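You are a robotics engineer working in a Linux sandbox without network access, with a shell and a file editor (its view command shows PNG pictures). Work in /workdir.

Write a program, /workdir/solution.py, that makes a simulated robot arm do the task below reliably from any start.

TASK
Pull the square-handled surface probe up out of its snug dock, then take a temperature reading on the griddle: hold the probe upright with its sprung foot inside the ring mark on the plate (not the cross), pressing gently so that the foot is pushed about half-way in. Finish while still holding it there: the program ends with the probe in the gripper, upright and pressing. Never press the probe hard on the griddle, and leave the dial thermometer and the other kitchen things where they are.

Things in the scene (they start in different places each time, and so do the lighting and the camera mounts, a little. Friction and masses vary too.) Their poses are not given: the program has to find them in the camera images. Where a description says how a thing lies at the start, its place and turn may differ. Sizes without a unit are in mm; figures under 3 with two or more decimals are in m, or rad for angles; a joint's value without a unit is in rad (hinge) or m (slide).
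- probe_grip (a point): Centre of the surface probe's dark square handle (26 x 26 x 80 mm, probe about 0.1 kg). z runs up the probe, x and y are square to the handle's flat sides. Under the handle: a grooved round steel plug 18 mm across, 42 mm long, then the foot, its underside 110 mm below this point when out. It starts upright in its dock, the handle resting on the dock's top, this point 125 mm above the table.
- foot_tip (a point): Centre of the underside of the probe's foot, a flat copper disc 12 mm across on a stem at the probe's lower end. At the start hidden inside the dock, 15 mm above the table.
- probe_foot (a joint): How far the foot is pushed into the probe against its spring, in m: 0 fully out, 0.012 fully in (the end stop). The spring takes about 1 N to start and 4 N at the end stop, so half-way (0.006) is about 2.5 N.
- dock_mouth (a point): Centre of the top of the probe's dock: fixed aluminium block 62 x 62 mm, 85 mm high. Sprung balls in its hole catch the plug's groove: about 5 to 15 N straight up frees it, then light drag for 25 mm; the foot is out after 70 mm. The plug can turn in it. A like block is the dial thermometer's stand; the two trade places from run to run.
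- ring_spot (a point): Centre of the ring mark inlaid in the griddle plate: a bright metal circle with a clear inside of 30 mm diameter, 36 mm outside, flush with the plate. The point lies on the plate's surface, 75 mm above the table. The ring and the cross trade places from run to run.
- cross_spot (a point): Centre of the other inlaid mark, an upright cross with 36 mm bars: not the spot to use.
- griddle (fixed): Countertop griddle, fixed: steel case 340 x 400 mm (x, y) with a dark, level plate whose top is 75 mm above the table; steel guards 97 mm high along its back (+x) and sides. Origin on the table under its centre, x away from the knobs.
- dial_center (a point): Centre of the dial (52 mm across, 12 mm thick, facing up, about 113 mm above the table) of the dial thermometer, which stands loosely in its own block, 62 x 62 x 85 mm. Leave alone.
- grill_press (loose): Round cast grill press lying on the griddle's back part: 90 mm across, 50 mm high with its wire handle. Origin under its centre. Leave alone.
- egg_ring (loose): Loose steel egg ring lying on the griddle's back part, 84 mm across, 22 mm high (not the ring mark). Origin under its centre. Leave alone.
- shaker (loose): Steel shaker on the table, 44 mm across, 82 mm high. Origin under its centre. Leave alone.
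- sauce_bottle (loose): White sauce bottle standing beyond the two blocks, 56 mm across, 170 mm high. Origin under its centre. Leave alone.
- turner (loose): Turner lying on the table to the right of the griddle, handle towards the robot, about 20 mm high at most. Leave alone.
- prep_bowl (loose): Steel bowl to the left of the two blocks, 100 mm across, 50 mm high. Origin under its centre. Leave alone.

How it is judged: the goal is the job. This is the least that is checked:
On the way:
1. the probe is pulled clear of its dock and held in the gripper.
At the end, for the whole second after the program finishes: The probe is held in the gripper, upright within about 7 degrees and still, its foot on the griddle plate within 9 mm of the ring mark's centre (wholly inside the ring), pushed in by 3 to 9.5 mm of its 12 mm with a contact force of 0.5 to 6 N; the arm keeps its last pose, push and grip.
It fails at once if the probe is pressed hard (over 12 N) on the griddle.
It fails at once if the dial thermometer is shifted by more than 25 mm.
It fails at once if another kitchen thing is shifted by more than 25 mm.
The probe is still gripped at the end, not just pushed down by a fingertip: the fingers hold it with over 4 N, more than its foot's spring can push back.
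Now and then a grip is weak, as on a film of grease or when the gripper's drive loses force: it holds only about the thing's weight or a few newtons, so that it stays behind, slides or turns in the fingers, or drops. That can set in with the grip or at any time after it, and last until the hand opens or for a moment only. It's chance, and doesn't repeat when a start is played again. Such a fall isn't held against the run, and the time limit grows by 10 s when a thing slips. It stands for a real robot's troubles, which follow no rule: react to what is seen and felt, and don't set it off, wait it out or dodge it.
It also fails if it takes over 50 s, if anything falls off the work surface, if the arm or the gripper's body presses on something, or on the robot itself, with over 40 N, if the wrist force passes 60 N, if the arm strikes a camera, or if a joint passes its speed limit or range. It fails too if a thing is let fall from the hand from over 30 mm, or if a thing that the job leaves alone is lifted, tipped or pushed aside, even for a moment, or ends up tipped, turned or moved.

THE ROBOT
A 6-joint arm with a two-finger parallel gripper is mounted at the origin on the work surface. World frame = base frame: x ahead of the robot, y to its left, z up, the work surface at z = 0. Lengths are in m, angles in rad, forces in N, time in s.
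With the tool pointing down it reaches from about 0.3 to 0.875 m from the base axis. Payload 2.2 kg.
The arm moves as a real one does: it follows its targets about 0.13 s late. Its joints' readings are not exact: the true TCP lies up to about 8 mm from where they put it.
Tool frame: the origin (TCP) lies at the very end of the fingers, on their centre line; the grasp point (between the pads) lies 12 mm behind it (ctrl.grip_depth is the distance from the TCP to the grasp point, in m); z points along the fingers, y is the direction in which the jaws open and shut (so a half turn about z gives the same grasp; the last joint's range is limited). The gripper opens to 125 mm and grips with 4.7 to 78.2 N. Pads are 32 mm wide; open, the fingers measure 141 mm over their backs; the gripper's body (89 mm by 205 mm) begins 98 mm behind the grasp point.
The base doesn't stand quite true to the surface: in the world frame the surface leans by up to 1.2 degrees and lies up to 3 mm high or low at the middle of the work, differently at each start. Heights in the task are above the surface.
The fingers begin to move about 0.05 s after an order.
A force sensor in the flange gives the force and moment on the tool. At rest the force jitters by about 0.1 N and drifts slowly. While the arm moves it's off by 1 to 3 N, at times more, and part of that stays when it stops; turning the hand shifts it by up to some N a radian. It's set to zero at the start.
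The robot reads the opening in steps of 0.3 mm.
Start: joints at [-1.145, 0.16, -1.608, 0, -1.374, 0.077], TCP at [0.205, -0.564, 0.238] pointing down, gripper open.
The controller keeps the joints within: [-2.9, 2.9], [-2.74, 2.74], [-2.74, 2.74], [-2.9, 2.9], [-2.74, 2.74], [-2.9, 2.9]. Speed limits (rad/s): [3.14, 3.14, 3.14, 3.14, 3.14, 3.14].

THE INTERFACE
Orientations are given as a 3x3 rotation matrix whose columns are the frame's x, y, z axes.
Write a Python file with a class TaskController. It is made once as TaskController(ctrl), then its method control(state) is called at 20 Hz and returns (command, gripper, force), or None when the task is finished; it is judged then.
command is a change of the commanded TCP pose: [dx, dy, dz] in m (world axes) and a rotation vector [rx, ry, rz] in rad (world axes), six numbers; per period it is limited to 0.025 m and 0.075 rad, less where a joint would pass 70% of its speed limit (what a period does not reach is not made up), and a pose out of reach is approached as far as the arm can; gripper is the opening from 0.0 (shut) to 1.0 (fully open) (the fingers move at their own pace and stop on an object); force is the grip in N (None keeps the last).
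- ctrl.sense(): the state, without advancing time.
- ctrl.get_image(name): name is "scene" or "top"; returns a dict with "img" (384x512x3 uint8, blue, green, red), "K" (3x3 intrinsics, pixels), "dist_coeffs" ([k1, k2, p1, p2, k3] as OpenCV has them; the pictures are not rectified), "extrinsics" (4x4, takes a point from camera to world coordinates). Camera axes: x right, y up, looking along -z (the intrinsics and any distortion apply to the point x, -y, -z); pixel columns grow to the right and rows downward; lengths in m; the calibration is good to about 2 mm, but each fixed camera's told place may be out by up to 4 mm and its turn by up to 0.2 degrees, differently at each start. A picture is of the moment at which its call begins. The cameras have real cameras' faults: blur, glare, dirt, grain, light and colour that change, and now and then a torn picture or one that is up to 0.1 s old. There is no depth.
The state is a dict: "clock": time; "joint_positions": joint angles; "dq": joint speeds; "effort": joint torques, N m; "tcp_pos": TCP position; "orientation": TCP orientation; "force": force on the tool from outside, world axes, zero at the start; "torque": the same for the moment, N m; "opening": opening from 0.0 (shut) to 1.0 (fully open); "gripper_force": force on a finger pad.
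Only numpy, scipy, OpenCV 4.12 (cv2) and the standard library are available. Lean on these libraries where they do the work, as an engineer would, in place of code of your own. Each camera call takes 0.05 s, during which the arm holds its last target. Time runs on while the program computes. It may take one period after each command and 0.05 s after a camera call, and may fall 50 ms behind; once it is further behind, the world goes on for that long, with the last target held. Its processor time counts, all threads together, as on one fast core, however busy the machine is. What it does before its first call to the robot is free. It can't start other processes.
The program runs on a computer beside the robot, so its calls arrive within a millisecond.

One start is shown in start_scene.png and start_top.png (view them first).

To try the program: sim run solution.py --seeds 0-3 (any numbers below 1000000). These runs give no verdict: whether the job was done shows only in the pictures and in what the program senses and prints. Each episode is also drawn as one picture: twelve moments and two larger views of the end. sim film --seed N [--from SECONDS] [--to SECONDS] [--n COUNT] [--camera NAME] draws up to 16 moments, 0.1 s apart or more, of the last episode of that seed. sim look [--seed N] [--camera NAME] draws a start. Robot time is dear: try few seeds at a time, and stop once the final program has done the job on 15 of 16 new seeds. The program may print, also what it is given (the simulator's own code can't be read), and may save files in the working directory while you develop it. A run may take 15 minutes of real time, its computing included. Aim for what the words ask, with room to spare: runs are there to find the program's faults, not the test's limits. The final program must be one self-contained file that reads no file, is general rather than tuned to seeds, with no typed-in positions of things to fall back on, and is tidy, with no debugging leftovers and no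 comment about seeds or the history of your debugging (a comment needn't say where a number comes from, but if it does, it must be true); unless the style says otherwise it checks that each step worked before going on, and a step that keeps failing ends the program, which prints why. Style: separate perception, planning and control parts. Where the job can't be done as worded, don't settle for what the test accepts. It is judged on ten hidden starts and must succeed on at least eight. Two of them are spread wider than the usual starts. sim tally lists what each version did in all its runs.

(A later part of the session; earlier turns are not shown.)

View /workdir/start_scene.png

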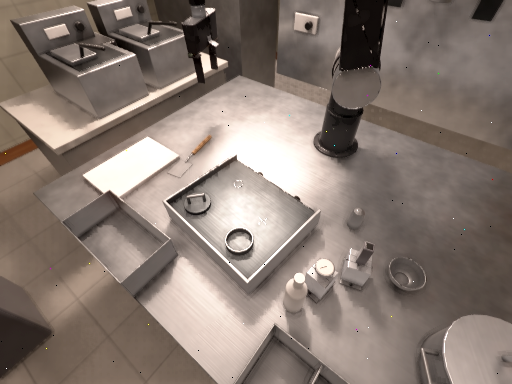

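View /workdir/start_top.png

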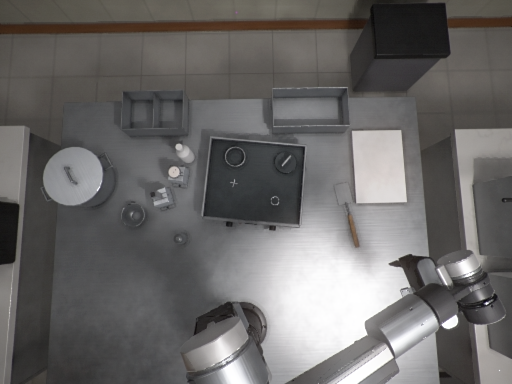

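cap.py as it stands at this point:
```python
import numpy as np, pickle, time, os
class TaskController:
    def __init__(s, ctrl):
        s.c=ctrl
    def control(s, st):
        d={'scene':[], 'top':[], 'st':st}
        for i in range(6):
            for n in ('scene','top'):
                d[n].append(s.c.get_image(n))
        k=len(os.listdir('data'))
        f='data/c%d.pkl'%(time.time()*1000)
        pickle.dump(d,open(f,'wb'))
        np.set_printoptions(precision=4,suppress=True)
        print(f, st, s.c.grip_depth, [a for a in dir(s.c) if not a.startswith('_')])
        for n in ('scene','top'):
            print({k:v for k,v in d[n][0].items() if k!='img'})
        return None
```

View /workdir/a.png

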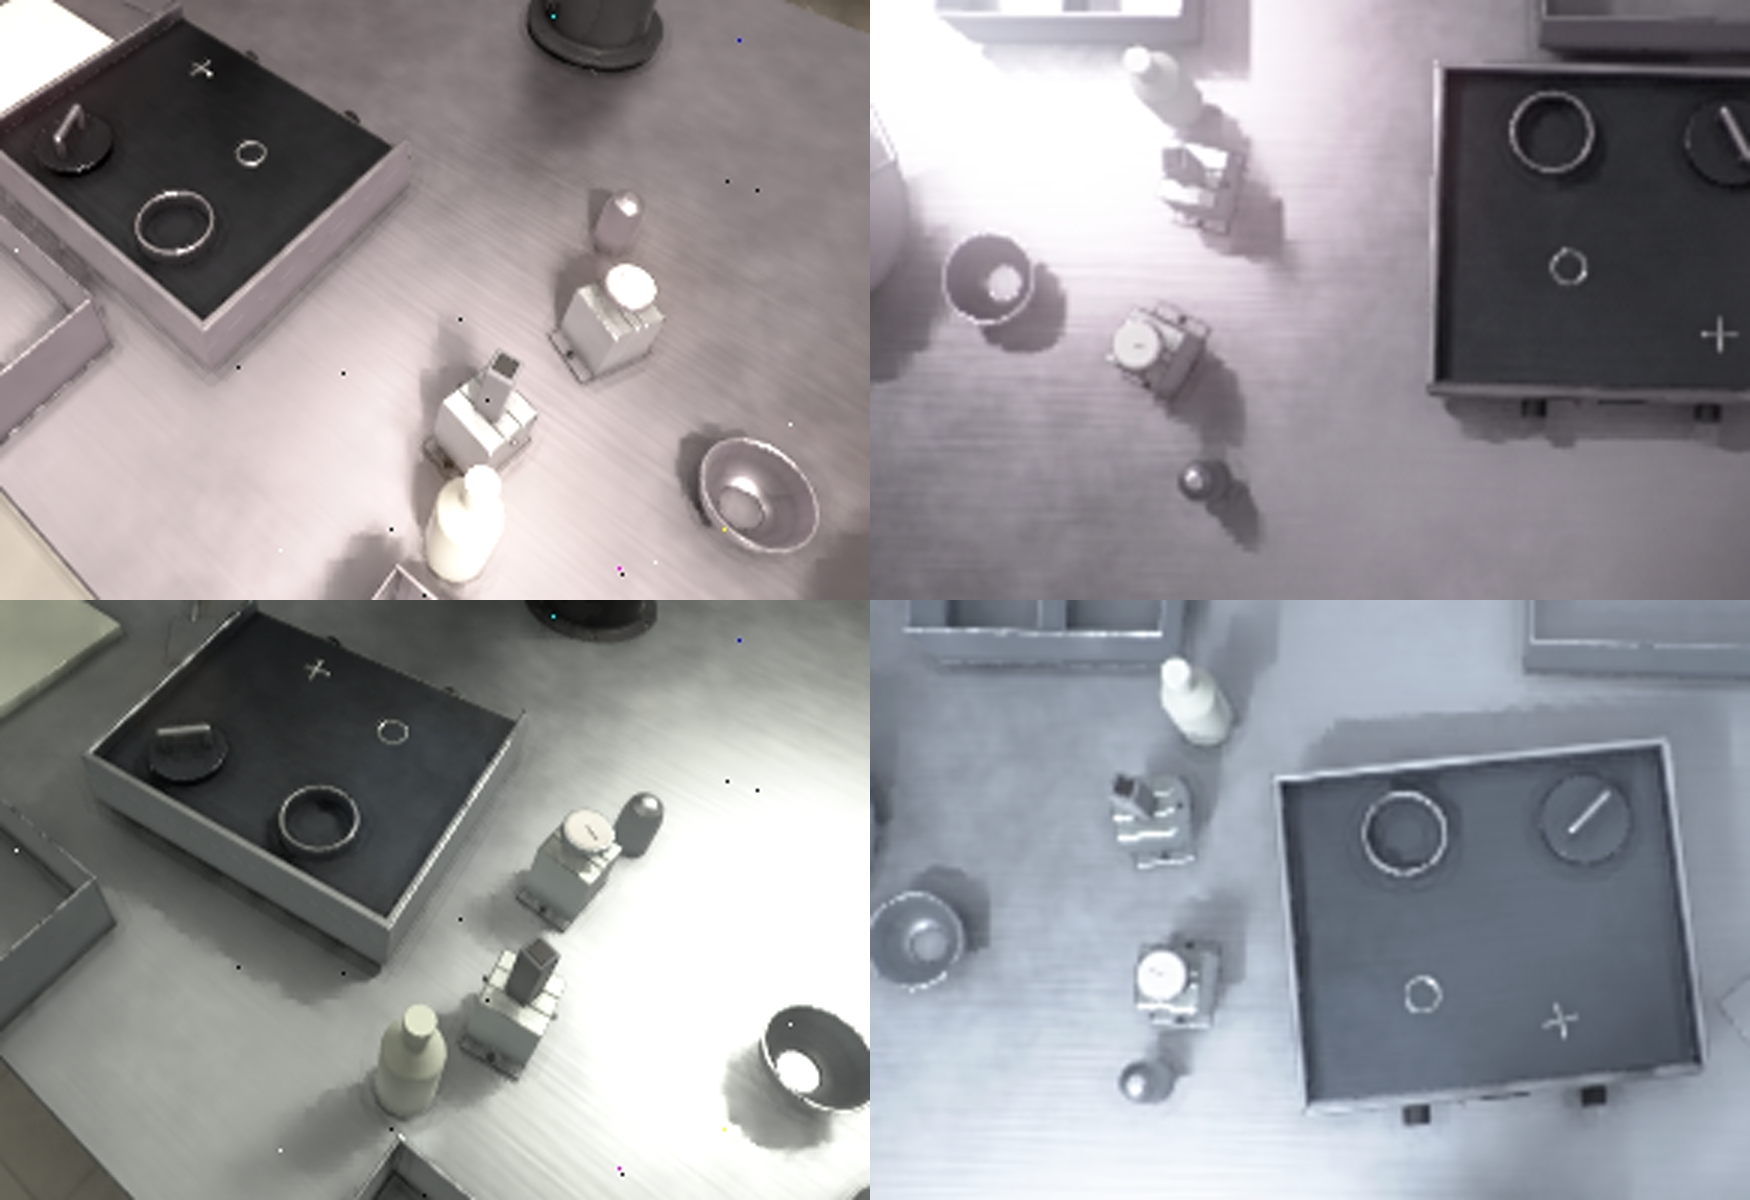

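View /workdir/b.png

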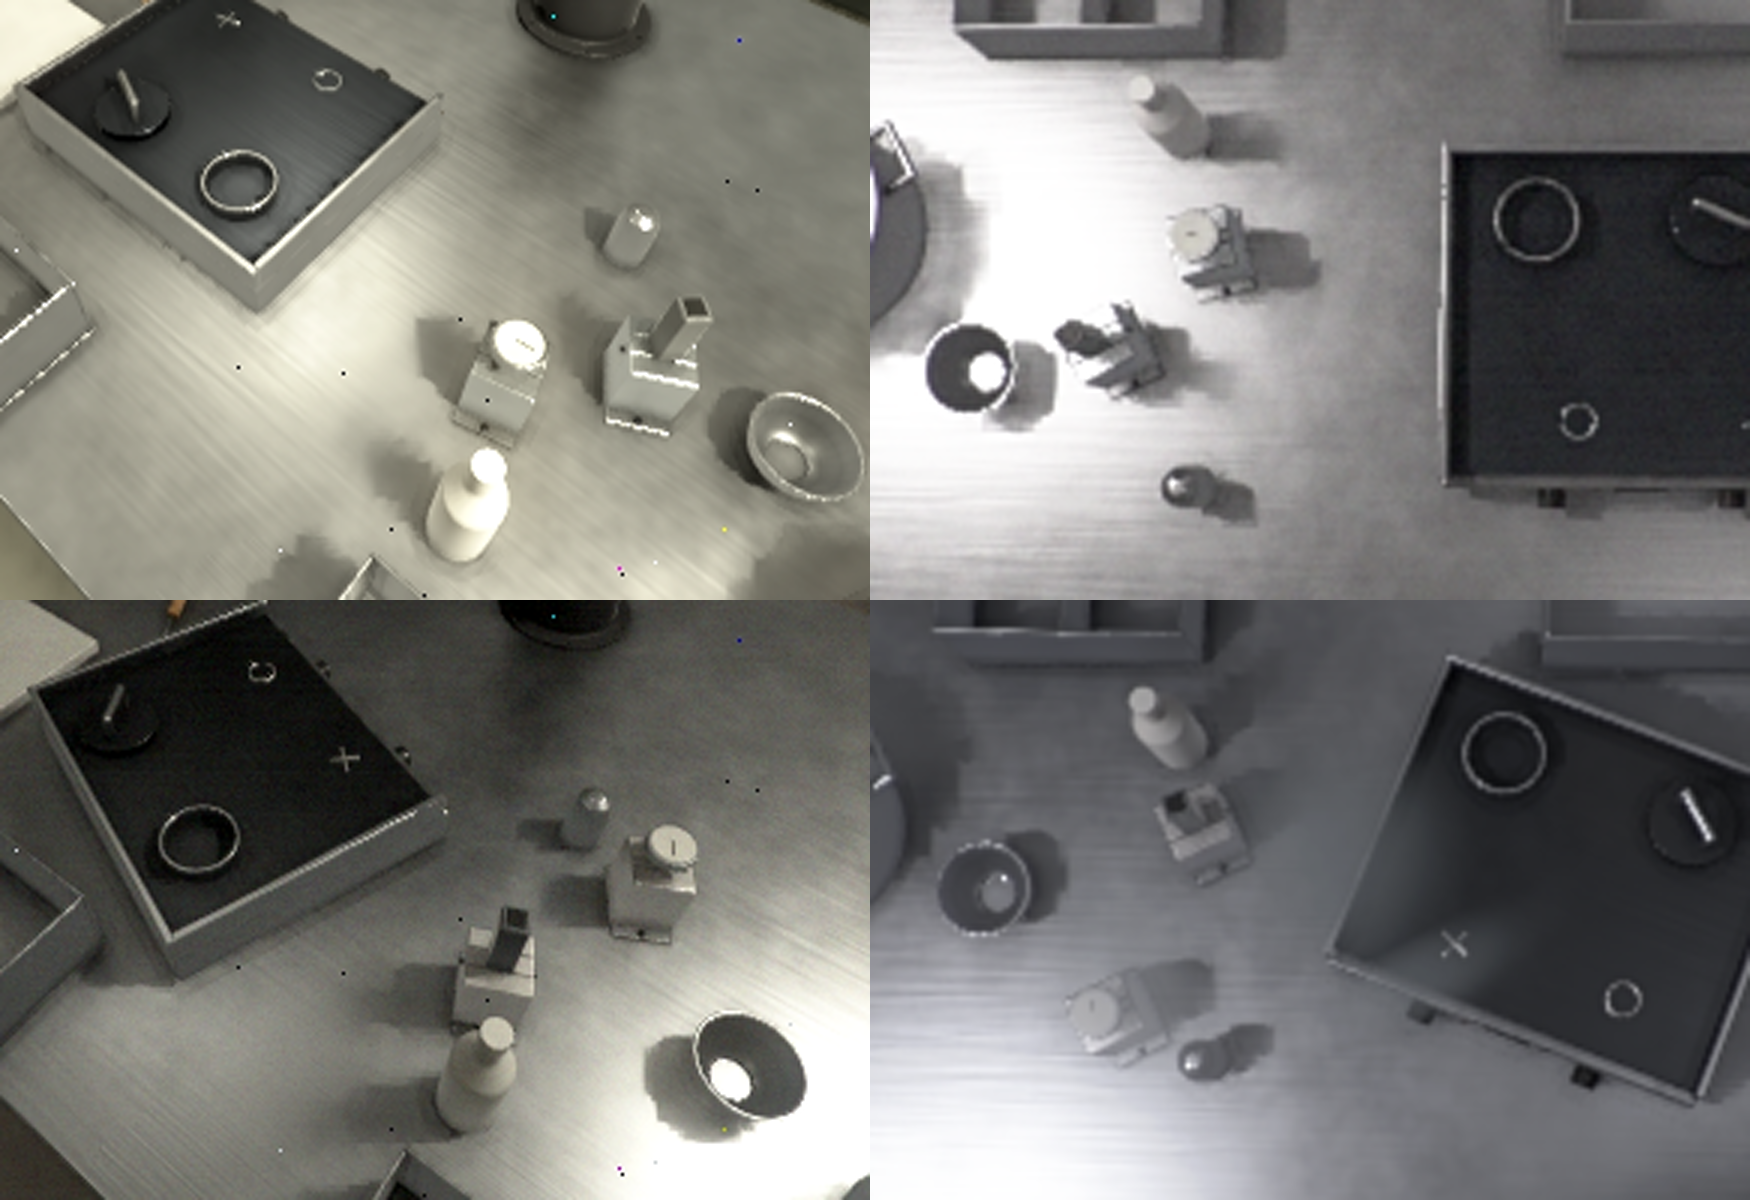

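```bash
cd /workdir; cat > cap.py <<'E'
import numpy as np, pickle, time, os
class TaskController:
    def __init__(s, ctrl):
        s.c=ctrl
    def control(s, st):
        d={'scene':[], 'top':[], 'st':st}
        for i in range(5):
            for n in ('scene','top'):
                d[n].append(s.c.get_image(n))
        f='data/c%d.pkl'%(d['top'][0]['extrinsics'][0,3]*1e8)
        pickle.dump(d,open(f,'wb'))
        print(f)
        return None
E
mv data/c1799188357792.pkl data/s000.pkl; mv data/c1799188357644.pkl data/s001.pkl; mv data/c1799188357646.pkl data/s002.pkl; mv data/c1799188357623.pkl data/s003.pkl
sim run cap.py --seeds 4-19 > o.txt; python3 - <<'E'
import re,os
t=open('o.txt').read()
for s,f in re.findall(r'seed (\d+):.*?(data/c\d+.pkl)',t,re.S): os.rename(f,'data/s%03d.pkl'%int(s))
import numpy as np,pickle,glob,cv2
T=[];U=[]
for f in sorted(glob.glob('data/s*.pkl')):
    d=pickle.load(open(f,'rb'))
    a=np.median([c['img'] for c in d['scene']],0).astype(np.uint8)[190:330,280:410]
    T.append(cv2.resize(a,None,fx=3,fy=3,interpolation=cv2.INTER_CUBIC))
    a=np.median([c['img'] for c in d['top']],0).astype(np.uint8)[130:235,125:222]
    U.append(cv2.resize(a,None,fx=4,fy=4,interpolation=cv2.INTER_CUBIC))
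cv2.imwrite('a.png',np.vstack([np.hstack(T[i:i+5]) for i in range(0,20,5)]))
cv2.imwrite('b.png',np.vstack([np.hstack(U[i:i+5]) for i in range(0,20,5)]))
E
```

View /workdir/a.png

View /workdir/b.png

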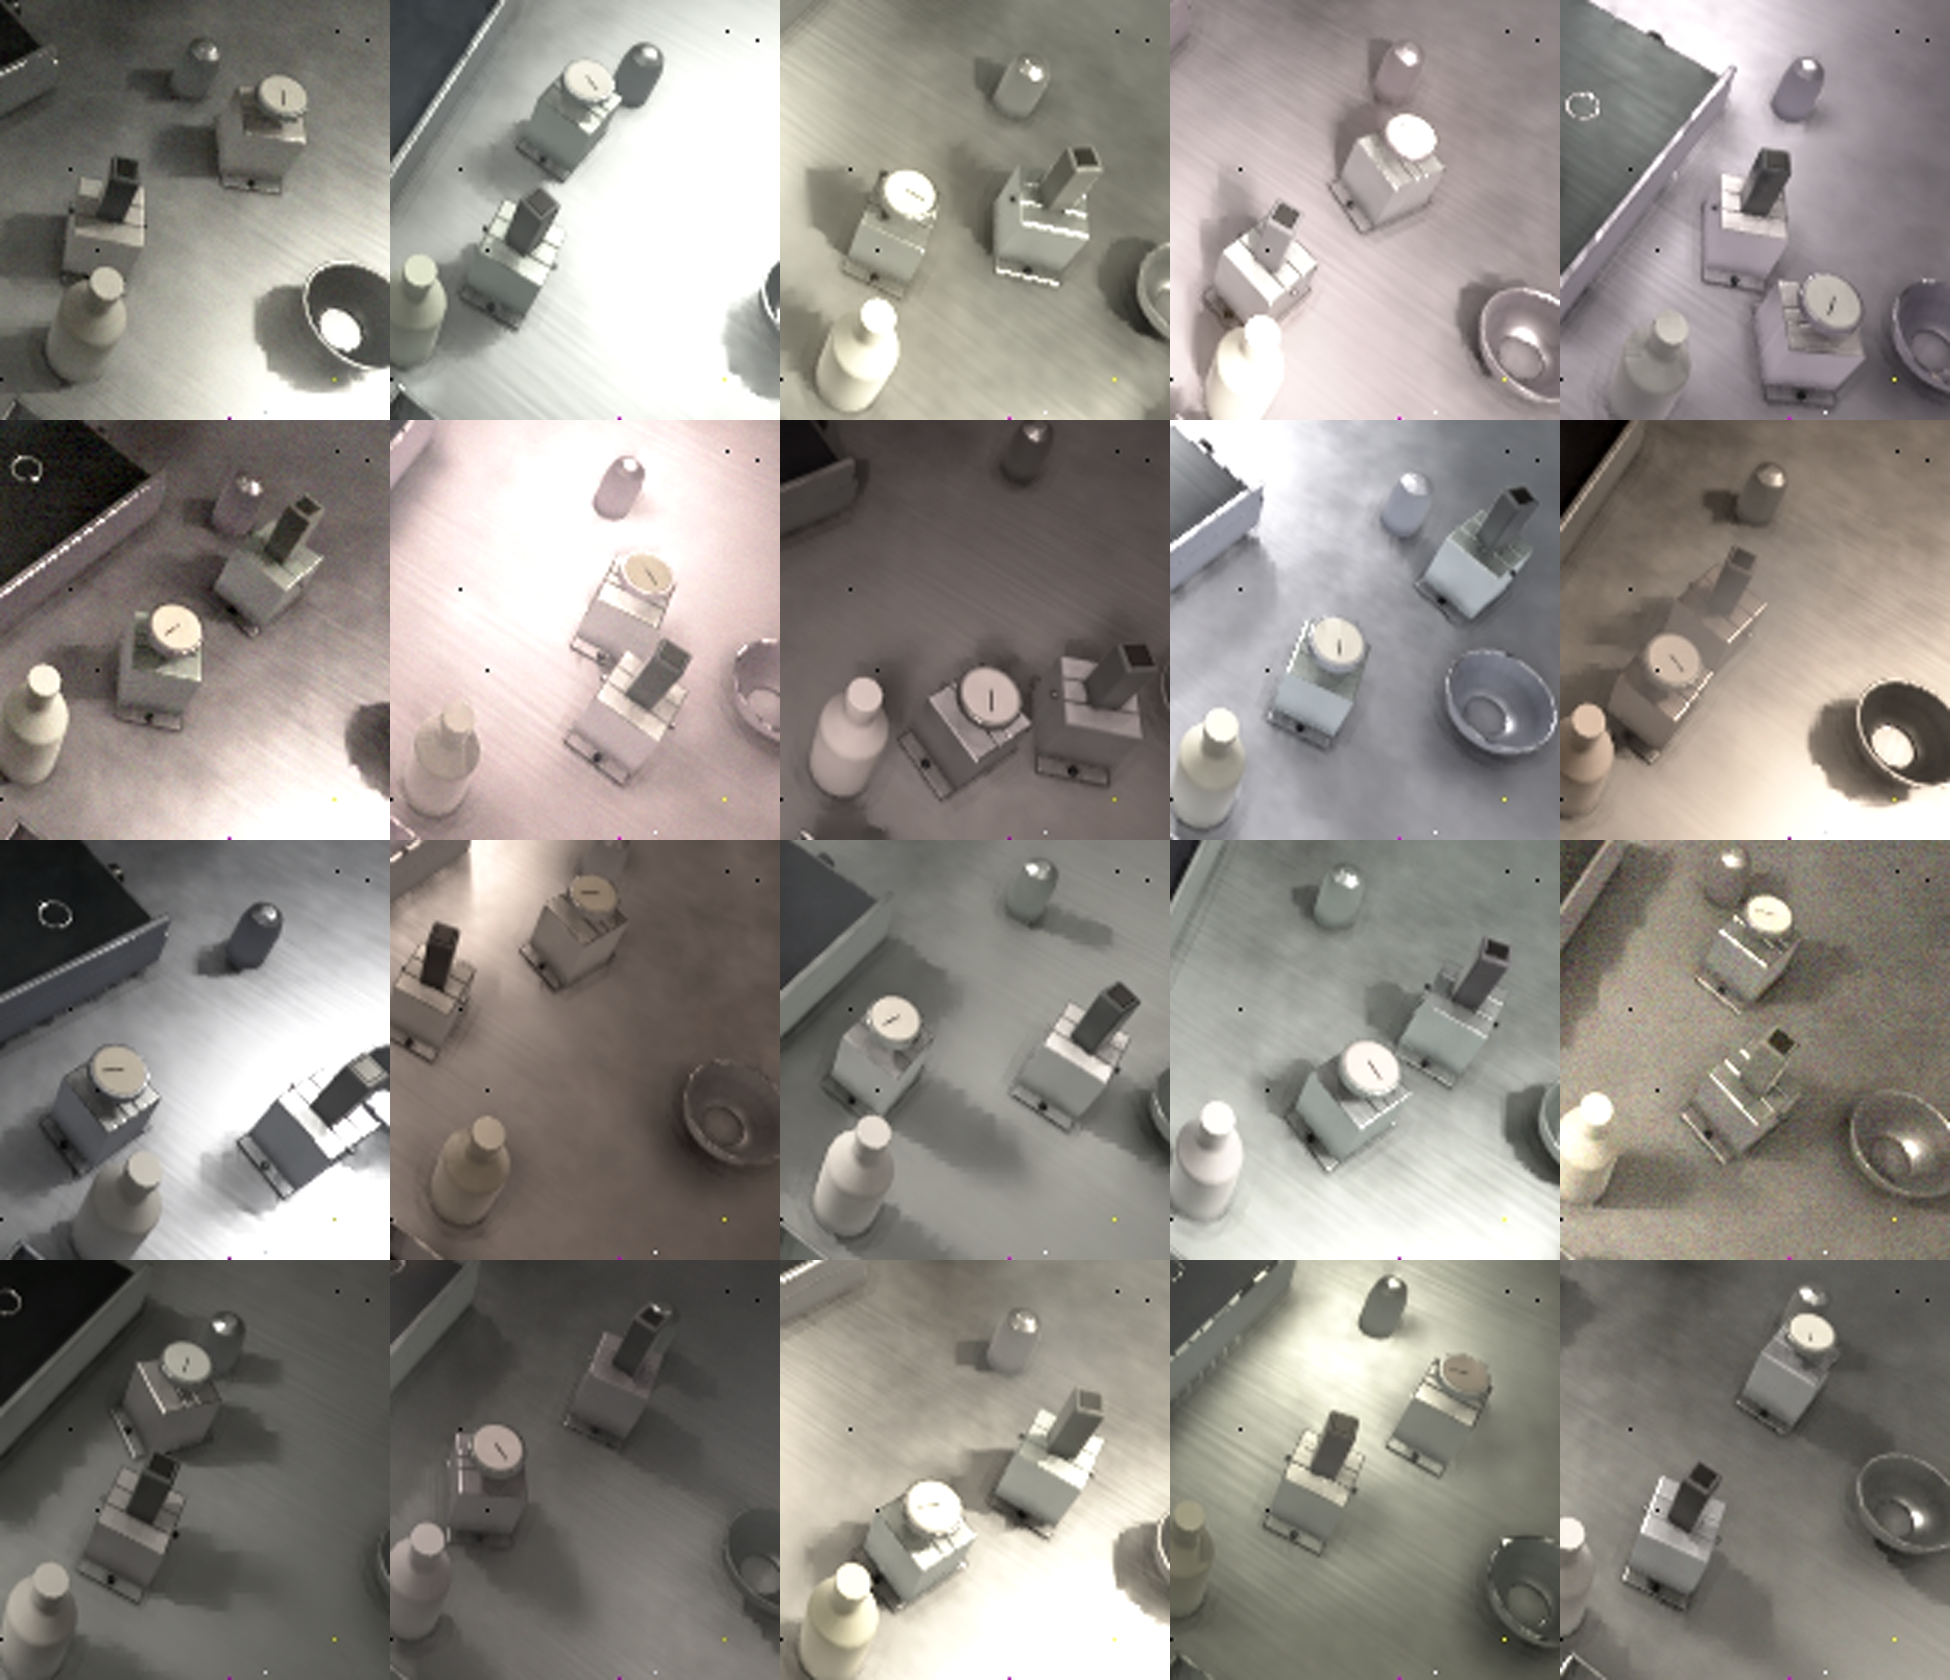

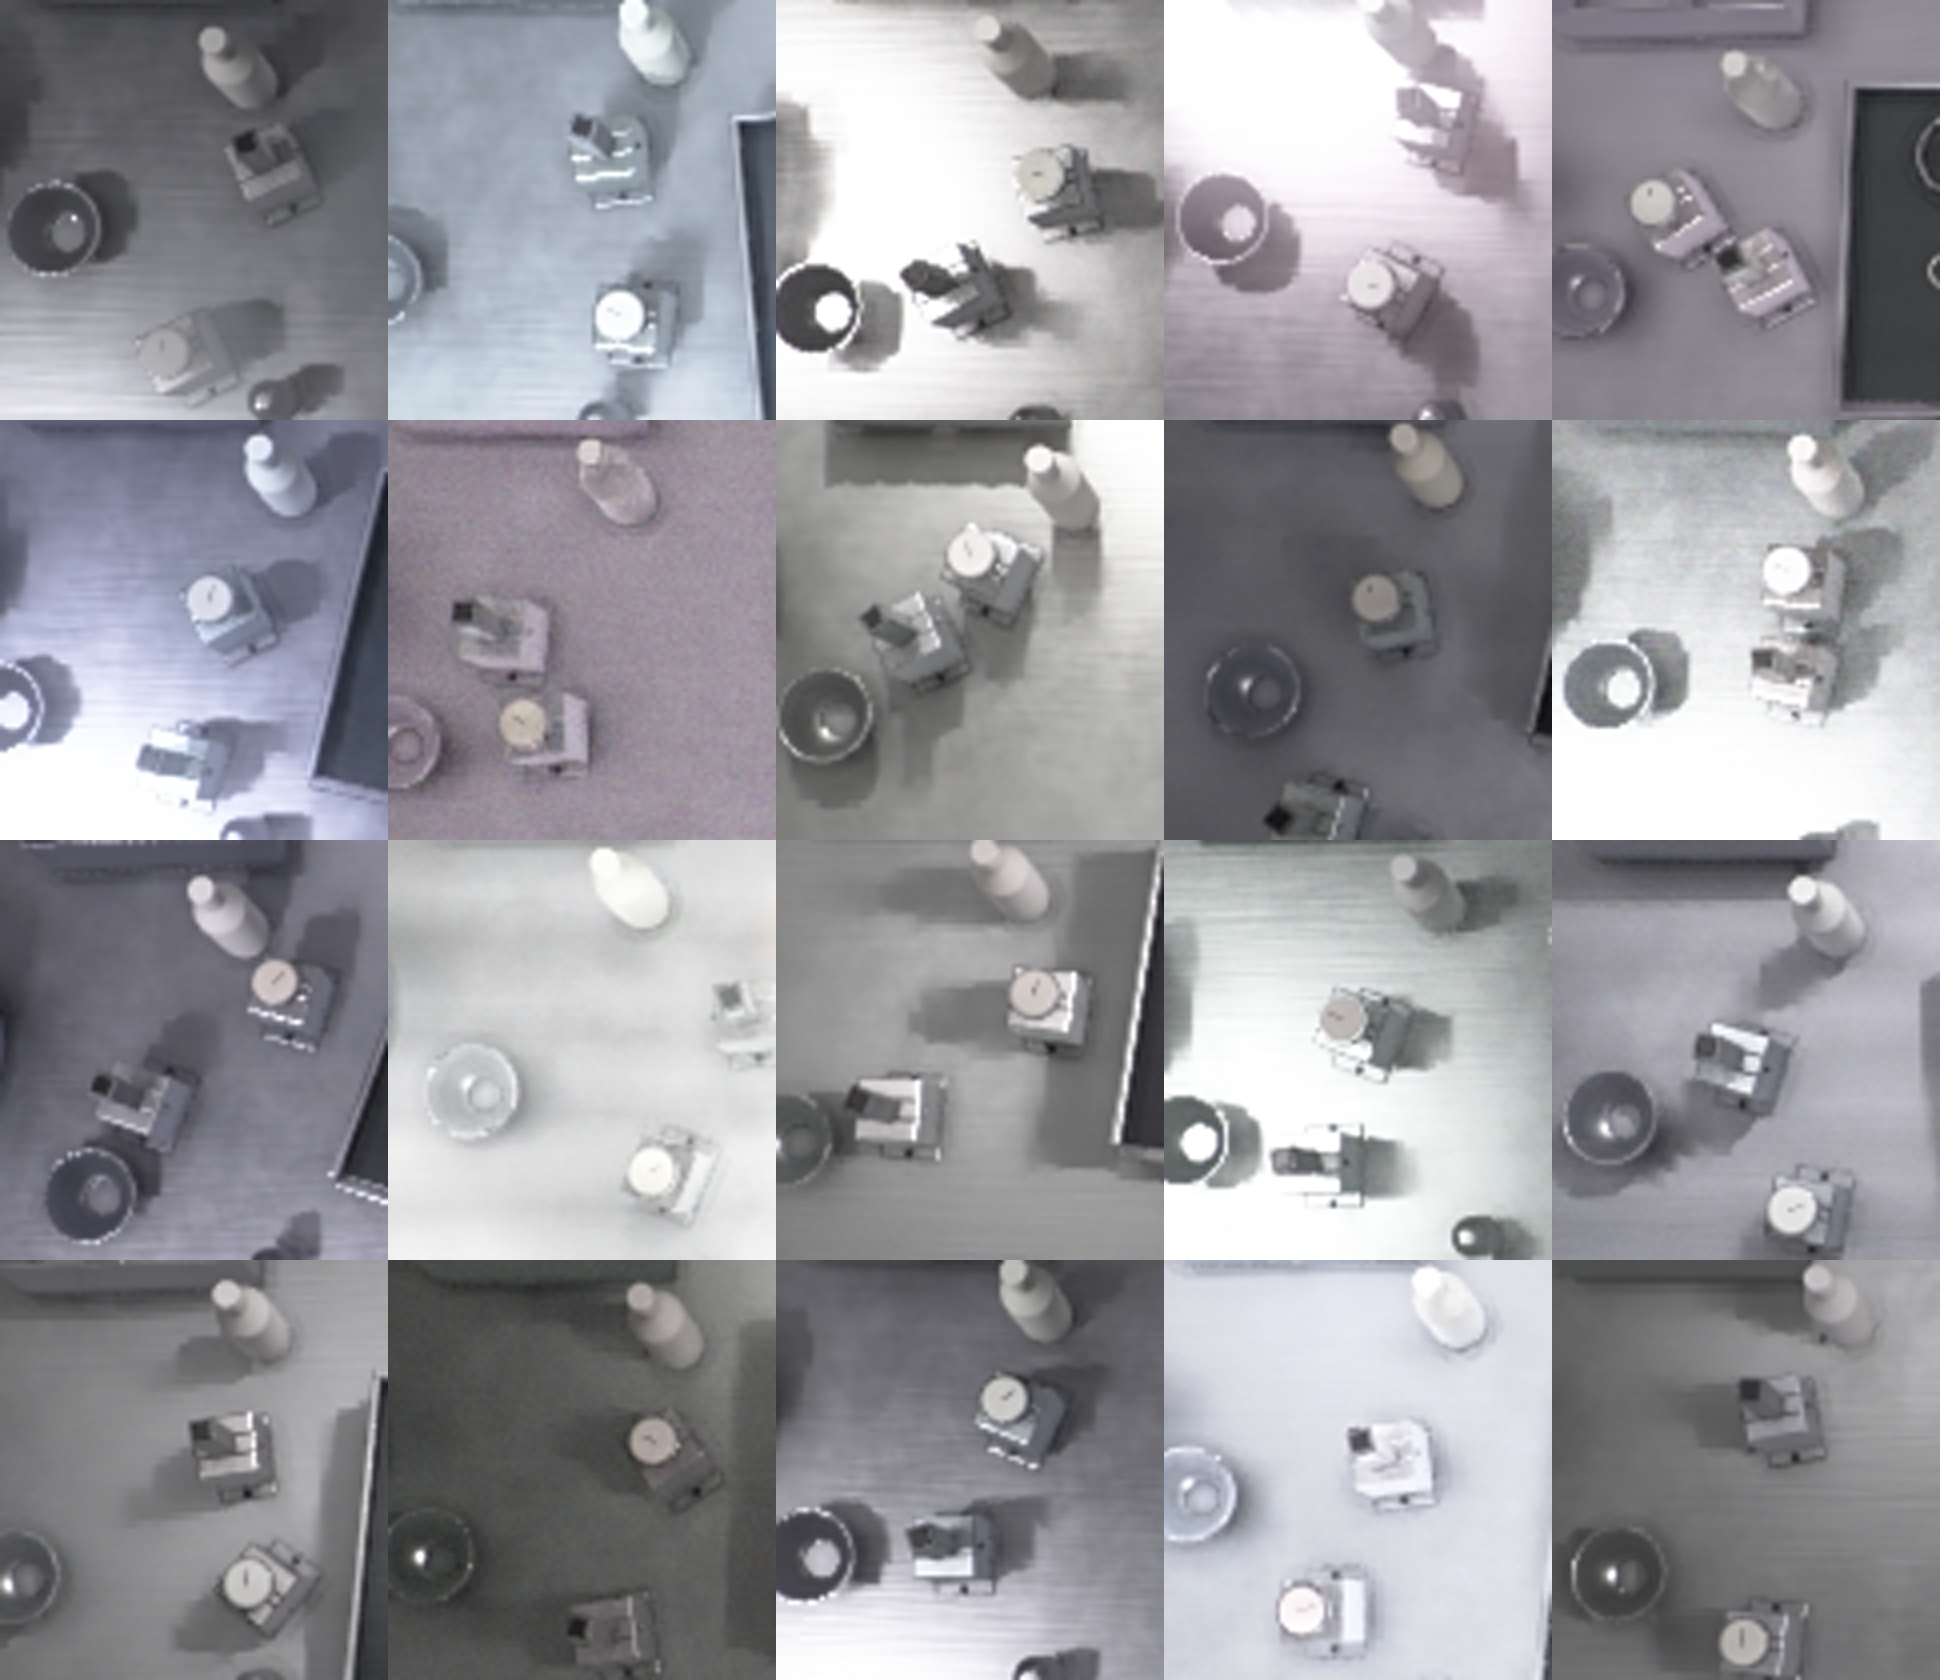

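```bash
cd /workdir; cat > perc.py <<'E'
import cv2
import numpy as np
from scipy import ndimage, optimize
from scipy.spatial.transform import Rotation

# Sizes from the task description, in m.
HANDLE_WIDTH = 0.026
HANDLE_LENGTH = 0.080
PLUG_RADIUS = 0.009
PLUG_LENGTH = 0.042
FOOT_RADIUS = 0.006
FOOT_BELOW_GRIP = 0.110
FOOT_TRAVEL = 0.012
DOCK_WIDTH = 0.062
DOCK_HEIGHT = 0.085
GRIP_HEIGHT = DOCK_HEIGHT + HANDLE_LENGTH / 2
PLATE_HEIGHT = 0.075
RING_RADIUS = 0.0165
UP = np.array([0.0, 0.0, 1.0])


class StepFailed(Exception):
    """A step did not work; the text says why."""


class View:
    """One camera's calibration and a picture cleaned by merging several frames."""

    def __init__(self, frames):
        self.K = frames[0]["K"]
        self.dist = frames[0]["dist_coeffs"]
        self.axes = frames[0]["extrinsics"][:3, :3] * [1, -1, -1]
        self.origin = frames[0]["extrinsics"][:3, 3]
        stack = np.array([f["img"] for f in frames])
        total = stack.sum(0, dtype=np.float32) - stack.min(0) - stack.max(0)
        self.colour = total / (len(frames) - 2)
        self.grey = self.colour.mean(2)
        self.log = np.log(self.grey + 10)
        self.gradient = np.dstack([cv2.Scharr(self.log, -1, 1, 0), cv2.Scharr(self.log, -1, 0, 1)]) / 32

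    def project(self, points):
        """Pixels of world points (cv2.projectPoints is too slow for whole grids)."""
        p = (points - self.origin) @ self.axes
        x, y = p[..., 0] / p[..., 2], p[..., 1] / p[..., 2]
        k1, k2, p1, p2, k3 = self.dist
        r2 = x * x + y * y
        radial = 1 + r2 * (k1 + r2 * (k2 + r2 * k3))
        u = x * radial + 2 * p1 * x * y + p2 * (r2 + 2 * x * x)
        v = y * radial + 2 * p2 * x * y + p1 * (r2 + 2 * y * y)
        return np.stack([self.K[0, 0] * u + self.K[0, 2], self.K[1, 1] * v + self.K[1, 2]], -1)


def sample(image, pixels):
    """Interpolated values of an image at a 2-D array of pixel positions."""
    return cv2.remap(image, pixels.astype(np.float32), None, cv2.INTER_LINEAR, borderMode=cv2.BORDER_REPLICATE)


def plane_grid(xs, ys, z):
    x, y = np.meshgrid(xs, ys, indexing="ij")
    return np.dstack([x, y, np.full_like(x, z)])


def reach_grid(step, z):
    return plane_grid(np.arange(0.2, 0.88, step), np.arange(-0.6, 0.65, step), z)


def local_grid(centre, half, step):
    offsets = np.arange(-half, half + step / 2, step)
    return plane_grid(centre[0] + offsets, centre[1] + offsets, centre[2])


def peaks(score, spacing, count):
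    """Indices of the highest local maxima."""
    found = np.argwhere(score == ndimage.maximum_filter(score, spacing))
    return [tuple(i) for i in found[np.argsort(-score[tuple(found.T)])[:count]]]


def triangulate(views, points):
    """The point nearest each camera's ray, held softly at the height the points assume."""
    rows, values = [0.7 * UP[None]], [[0.7 * points[0][2]]]
    for view, point in zip(views, points):
        ray = point - view.origin
        across = np.eye(3) - np.outer(ray, ray) / (ray @ ray)
        rows.append(across)
        values.append(across @ point)
    return np.linalg.lstsq(np.vstack(rows), np.concatenate(values), rcond=None)[0]


def ring_score(view, grid):
    """Correlation of the picture, flattened onto the grid, with a bright circle on a plain ground."""
    step = grid[1, 0, 0] - grid[0, 0, 0]
    radius = np.linalg.norm(local_grid(np.zeros(3), 0.028, step), axis=2)
    template = np.exp(-0.5 * ((radius - RING_RADIUS) / 0.0025) ** 2).astype(np.float32)
    flat = sample(view.log, view.project(grid))
    flat = np.pad(flat - flat.mean(), len(template) // 2, mode="edge")
    return cv2.matchTemplate(flat, template, cv2.TM_CCOEFF_NORMED)


def find_ring(views):
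    """The ring mark's centre as each camera sees it on the plate's nominal plane."""
    grid = reach_grid(0.002, PLATE_HEIGHT)
    agreed = sum(ndimage.maximum_filter(ring_score(v, grid), 9) for v in views)
    rough = grid[peaks(ndimage.uniform_filter(agreed, 3), 25, 1)[0]]
    if DBG: print('ring',[round(float(agreed[i]),2) for i in peaks(ndimage.gaussian_filter(agreed, 2), 35, 3)],end=' ')
    near = local_grid(rough, 0.045, 0.0005)
    centres, scores = [], []
    for view in views:
        score = ring_score(view, near)
        centres.append(near.reshape(-1, 3)[score.argmax()])
        scores.append(score.max())
    if DBG: print(np.round(scores,2),end=' ')
    return centres


def box_score(view, centres, yaw, width, height, dark):
    """How well an upright square box's visible edges match the picture, for each of several nearby centres."""
    middle = centres.mean(0)
    turn = Rotation.from_rotvec(yaw * UP).as_matrix()
    normals = np.array([[1, 0, 0], [0, 1, 0], [-1, 0, 0], [0, -1, 0]]) @ turn.T
    facing = normals @ (view.origin - middle) > width / 2
    edges = []  # (midpoint, half of the edge, on the outline?)
    for i, normal in enumerate(normals):
        j = (i + 1) % 4
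        out, along, rise = normal * width / 2, normals[j] * width / 2, UP * height / 2
        edges.append((out + rise, along, not facing[i]))
        if facing[i] and dark:
            edges.append((out - rise, along, True))
        if facing[i] != facing[j]:
            edges += [(out + along + s * rise / 2, rise / 2, True) for s in (-1, 1)]
    mids, halves, outline = map(np.array, zip(*edges))
    spots = np.linspace(-0.75, 0.75, 4)
    offsets = view.project(middle + mids[:, None] + halves[:, None] * spots[:, None]) - view.project(middle)
    tangent = offsets[:, -1] - offsets[:, 0]
    length = np.linalg.norm(tangent, axis=1)
    tangent /= length[:, None]
    outward = tangent[:, ::-1] * [1, -1]
    outward *= np.sign((outward * offsets.mean(1)).sum(1))[:, None]
    g = sample(view.gradient, view.project(centres)[:, None] + offsets.reshape(1, -1, 2))
    gx, gy = g[..., 0], g[..., 1]
    outward, tangent, outline, length = (np.repeat(a, len(spots), 0) for a in (outward, tangent, outline, length))
    across = gx * outward[:, 0] + gy * outward[:, 1]
    along = gx * tangent[:, 0] + gy * tangent[:, 1]
    across = np.where(outline & dark, np.maximum(across, -0.3 * across), abs(across))
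    match = (across - abs(along)) / (np.hypot(gx, gy) + 0.03)
    return match @ length / length.sum()


def square_score(view, grid, width, yaws):
    """Edge support for a level square at each grid point, per yaw."""
    step = grid[1, 0, 0] - grid[0, 0, 0]
    flat = sample(view.log, view.project(grid))
    gx, gy = np.gradient(flat)
    norm = np.hypot(gx, gy) + 0.03
    k = local_grid(np.zeros(3), step * np.ceil(0.75 * width / step), step)
    out = []
    for yaw in yaws:
        c, s = np.cos(yaw), np.sin(yaw)
        a, b = abs(c * k[..., 0] + s * k[..., 1]), abs(c * k[..., 1] - s * k[..., 0])
        kernel = np.exp(-0.5 * ((np.maximum(a, b) - width / 2) / 0.002) ** 2) * np.sign(a - b)
        match = (abs(c * gx + s * gy) - abs(c * gy - s * gx)) / norm
        out.append(cv2.filter2D(match.astype(np.float32), -1, kernel / abs(kernel).sum()))
    return np.array(out)


def find_handle(views):
    """The docked handle's centre as each camera sees it, and its yaw (modulo a quarter turn)."""
    yaws = np.radians(np.arange(0, 90, 10))
    rough = 0
    for width, z in ((DOCK_WIDTH, DOCK_HEIGHT), (0.9*HANDLE_WIDTH, DOCK_HEIGHT + HANDLE_LENGTH)):
        grid = reach_grid(0.003, z)
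        rough += sum(ndimage.maximum_filter(square_score(v, grid, width, yaws), (1, 5, 5)) for v in views).max(0)
    candidates = []
    for rank,index in enumerate(peaks(ndimage.gaussian_filter(rough, 1), 9, 10)):
        near = local_grid(np.append(grid[index][:2], GRIP_HEIGHT), 0.016, 0.002).reshape(-1, 3)
        below = near - UP * (GRIP_HEIGHT - DOCK_HEIGHT / 2)
        handle = np.array([[box_score(v, near, a, HANDLE_WIDTH, HANDLE_LENGTH, True) for a in yaws] for v in views])
        dock = np.array([[box_score(v, below, a, DOCK_WIDTH, DOCK_HEIGHT, False) for a in yaws] for v in views])
        both = handle + 0.5 * dock.max(1, keepdims=True)
        by_yaw = both.max(2).mean(0)
        best = by_yaw.argmax()
        candidates.append((by_yaw[best], near[both[:, best].argmax(1)], rank))
    candidates.sort(key=lambda c: -c[0])
    score, centres, rank = candidates[0]
    if DBG: print('handle', [(round(float(c[0]),2),c[2]) for c in candidates if c is candidates[0] or np.linalg.norm(c[1][0]-centres[0])>.02][:3],end=' ')
    yaws = np.radians(np.arange(0, 90, 3))
    grids = [local_grid(c, 0.003, 0.0005).reshape(-1, 3) for c in centres]
    fine = np.array([[box_score(v, g, a, HANDLE_WIDTH, HANDLE_LENGTH, True) for a in yaws] for v, g in zip(views, grids)])
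    best = fine.max(2).sum(0).argmax()
    if DBG: print(fine.max(2).argmax(1)*3,best*3,end=' ')
    return [g[f[best].argmax()] for g, f in zip(grids, fine)], yaws[best]
DBG=True
E
cat > t1.py <<'E'
from perc import *
import glob,pickle,time,sys
cv2.setNumThreads(1)
np.set_printoptions(precision=3,suppress=True)
T=[]
for f in sorted(glob.glob(sys.argv[1])):
    d=pickle.load(open(f,'rb'));t=time.process_time()
    V=[View(d[n]) for n in('scene','top')]
    print(f[5:9],end=' ')
    r=find_ring(V);h,y=find_handle(V)
    print('\n    ',triangulate(V,r),(r[0]-r[1])[:2]*1e3,triangulate(V,h),(h[0]-h[1])[:2]*1e3,round(time.process_time()-t,2))
    row=[]
    for v,c,rr in zip(V,h,r):
        for k,cc in enumerate((c,rr)):
            p=np.round(v.project(cc)).astype(int)-20
            im=v.colour[p[1]:p[1]+40,p[0]:p[0]+40]; im=cv2.resize((im/im.max()*255).astype(np.uint8),None,fx=6,fy=6,interpolation=cv2.INTER_CUBIC)
            if k==0:
                a=y+np.pi/4+np.arange(4)*np.pi/2
                P=np.vstack([cc+np.c_[.0184*np.cos(a),.0184*np.sin(a),z+0*a] for z in(-.04,.04)])
            else: P=cc[None]
            for q in (v.project(P)-p+.5)*6: cv2.circle(im,tuple(q.astype(int)),2,(0,0,255),-1)
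            row.append(im)
    T.append(np.hstack([row[0],row[2],row[1][:,40:200]]))
while len(T)%3:T.append(T[0]*0)
cv2.imwrite('a.png',np.vstack([np.hstack(T[i:i+3]) for i in range(0,len(T),3)]))
E
OMP_NUM_THREADS=1 python3 t1.py 'data/s*.pkl'
```

View /workdir/a.png

```text
s000 ring [1.69, 0.8, 0.78] [0.8  0.91] handle [(0.68, 0), (0.32, 6), (0.31, 9)] [21 18] 21 
     [ 0.45  -0.224  0.076] [-0.5 -2.5] [0.624 0.21  0.127] [-4. -4.] 0.46
s001 ring [1.7, 0.79, 0.78] [0.88 0.86] handle [(0.57, 0), (0.23, 8), (0.22, 1)] [84 66] 81 
     [ 0.461 -0.035  0.074] [ 5.5 -2.5] [0.644 0.246 0.12 ] [12.  1.] 0.46
s002 ring [1.68, 0.84, 0.76] [0.81 0.9 ] handle [(0.61, 0), (0.3, 4), (0.26, 9)] [45 42] 45 
     [ 0.419 -0.149  0.076] [-3.  2.] [0.494 0.328 0.127] [-4.5  1.5] 0.46
s003 ring [1.81, 0.74, 0.7] [0.88 0.93] handle [(0.61, 0), (0.29, 2), (0.23, 1)] [ 6 12] 6 
     [ 0.563 -0.17   0.073] [2.5 4. ] [0.65  0.213 0.124] [3.  0.5] 0.47
s004 ring [1.77, 0.79, 0.72] [0.81 0.97] handle [(0.61, 0), (0.25, 5), (0.25, 6)] [21 33] 21 
     [0.539 0.068 0.076] [ 0.  -3.5] [0.547 0.263 0.126] [-1.5 -2. ] 0.48
s005 ring [1.76, 0.89, 0.81] [0.85 0.94] handle [(0.6, 0), (0.29, 2), (0.26, 9)] [87 75] 87 
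     [0.504 0.024 0.076] [-1. -4.] [0.438 0.287 0.127] [-4.5 -4. ] 0.47
s006 ring [1.68, 0.8, 0.72] [0.8  0.93] handle [(0.55, 0), (0.26, 2), (0.24, 3)] [84 87] 84 
     [ 0.491 -0.244  0.076] [-0.5 -4. ] [0.589 0.354 0.126] [-2.5  1. ] 0.47
s007 ring [1.71, 0.72, 0.73] [0.89 0.86] handle [(0.62, 0), (0.27, 8), (0.25, 1)] [42 45] 42 
     [ 0.58  -0.061  0.077] [-7.  1.] [0.567 0.368 0.128] [-7.5  5. ] 0.46
s008 ring [1.05, 0.82, 0.76] [0.27 0.87] handle [(0.62, 0), (0.24, 5), (0.24, 8)] [75 54] 54 
     [ 0.534 -0.199  0.091] [-42.  -5.] [0.381 0.332 0.123] [3. 2.] 0.49
s009 ring [1.74, 0.76, 0.75] [0.88 0.92] handle [(0.59, 0), (0.27, 9), (0.24, 5)] [9 3] 9 
     [ 0.524 -0.173  0.077] [-4. -2.] [0.547 0.253 0.125] [-1.  -0.5] 0.49
s010 ring [1.69, 0.76, 0.75] [0.88 0.84] handle [(0.7, 0), (0.22, 1), (0.22, 2)] [78 69] 69 
     [0.522 0.068 0.074] [ 2.  -0.5] [0.55  0.375 0.126] [-2.   1.5] 0.49
s011 ring [1.21, 0.74, 0.7] [0.36 0.86] handle [(0.66, 0), (0.24, 2), (0.21, 3)] [15 15] 15 
     [ 0.421 -0.107  0.075] [ 2.5 -2. ] [0.598 0.136 0.122] [7.  0.5] 0.49
s012 ring [1.82, 1.01, 0.74] [0.93 0.92] handle [(0.82, 0), (0.27, 5), (0.26, 1)] [75 69] 72 
     [0.597 0.046 0.076] [ 0.  -5.5] [0.502 0.369 0.123] [ 5.5 -3. ] 0.48
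s013 ring [1.65, 0.75, 0.74] [0.87 0.79] handle [(0.64, 0), (0.26, 5), (0.26, 2)] [87 12] 9 
     [ 0.528 -0.012  0.079] [-7.5 -5.5] [0.463 0.338 0.128] [-6.  -5.5] 0.47
s014 ring [1.73, 0.74, 0.77] [0.87 0.88] handle [(0.63, 0), (0.26, 7), (0.25, 1)] [81 81] 81 
     [ 0.546 -0.221  0.075] [-1.   0.5] [0.582 0.313 0.123] [4.5 3. ] 0.47
s015 ring [1.76, 0.74, 0.7] [0.9  0.88] handle [(0.74, 0), (0.24, 2), (0.23, 7)] [ 6 12] 6 
     [0.495 0.02  0.073] [2.  3.5] [0.625 0.251 0.124] [1.5 0. ] 0.45
s016 ring [1.78, 0.83, 0.69] [0.85 0.95] handle [(0.6, 0), (0.22, 6), (0.22, 9)] [ 3 78] 3 
     [ 0.462 -0.003  0.072] [3. 8.] [0.429 0.272 0.119] [11.  8.] 0.47
s017 ring [1.65, 0.78, 0.73] [0.78 0.9 ] handle [(0.69, 0), (0.22, 9), (0.22, 7)] [18 15] 18 
     [ 0.356 -0.285  0.072] [ 9.5 -0.5] [0.486 0.302 0.123] [ 5.  -1.5] 0.46
s018 ring [1.71, 0.76, 0.72] [0.78 0.95] handle [(0.6, 0), (0.26, 1), (0.24, 3)] [12 18] 15 
     [ 0.462 -0.01   0.073] [3. 2.] [0.586 0.253 0.124] [2.  0.5] 0.45
s019 ring [1.69, 0.87, 0.83] [0.83 0.89] handle [(0.82, 0), (0.31, 7), (0.28, 9)] [0 0] 0 
     [ 0.493 -0.363  0.077] [-5.   0.5] [0.654 0.249 0.129] [-9.  -2.5] 0.44
```

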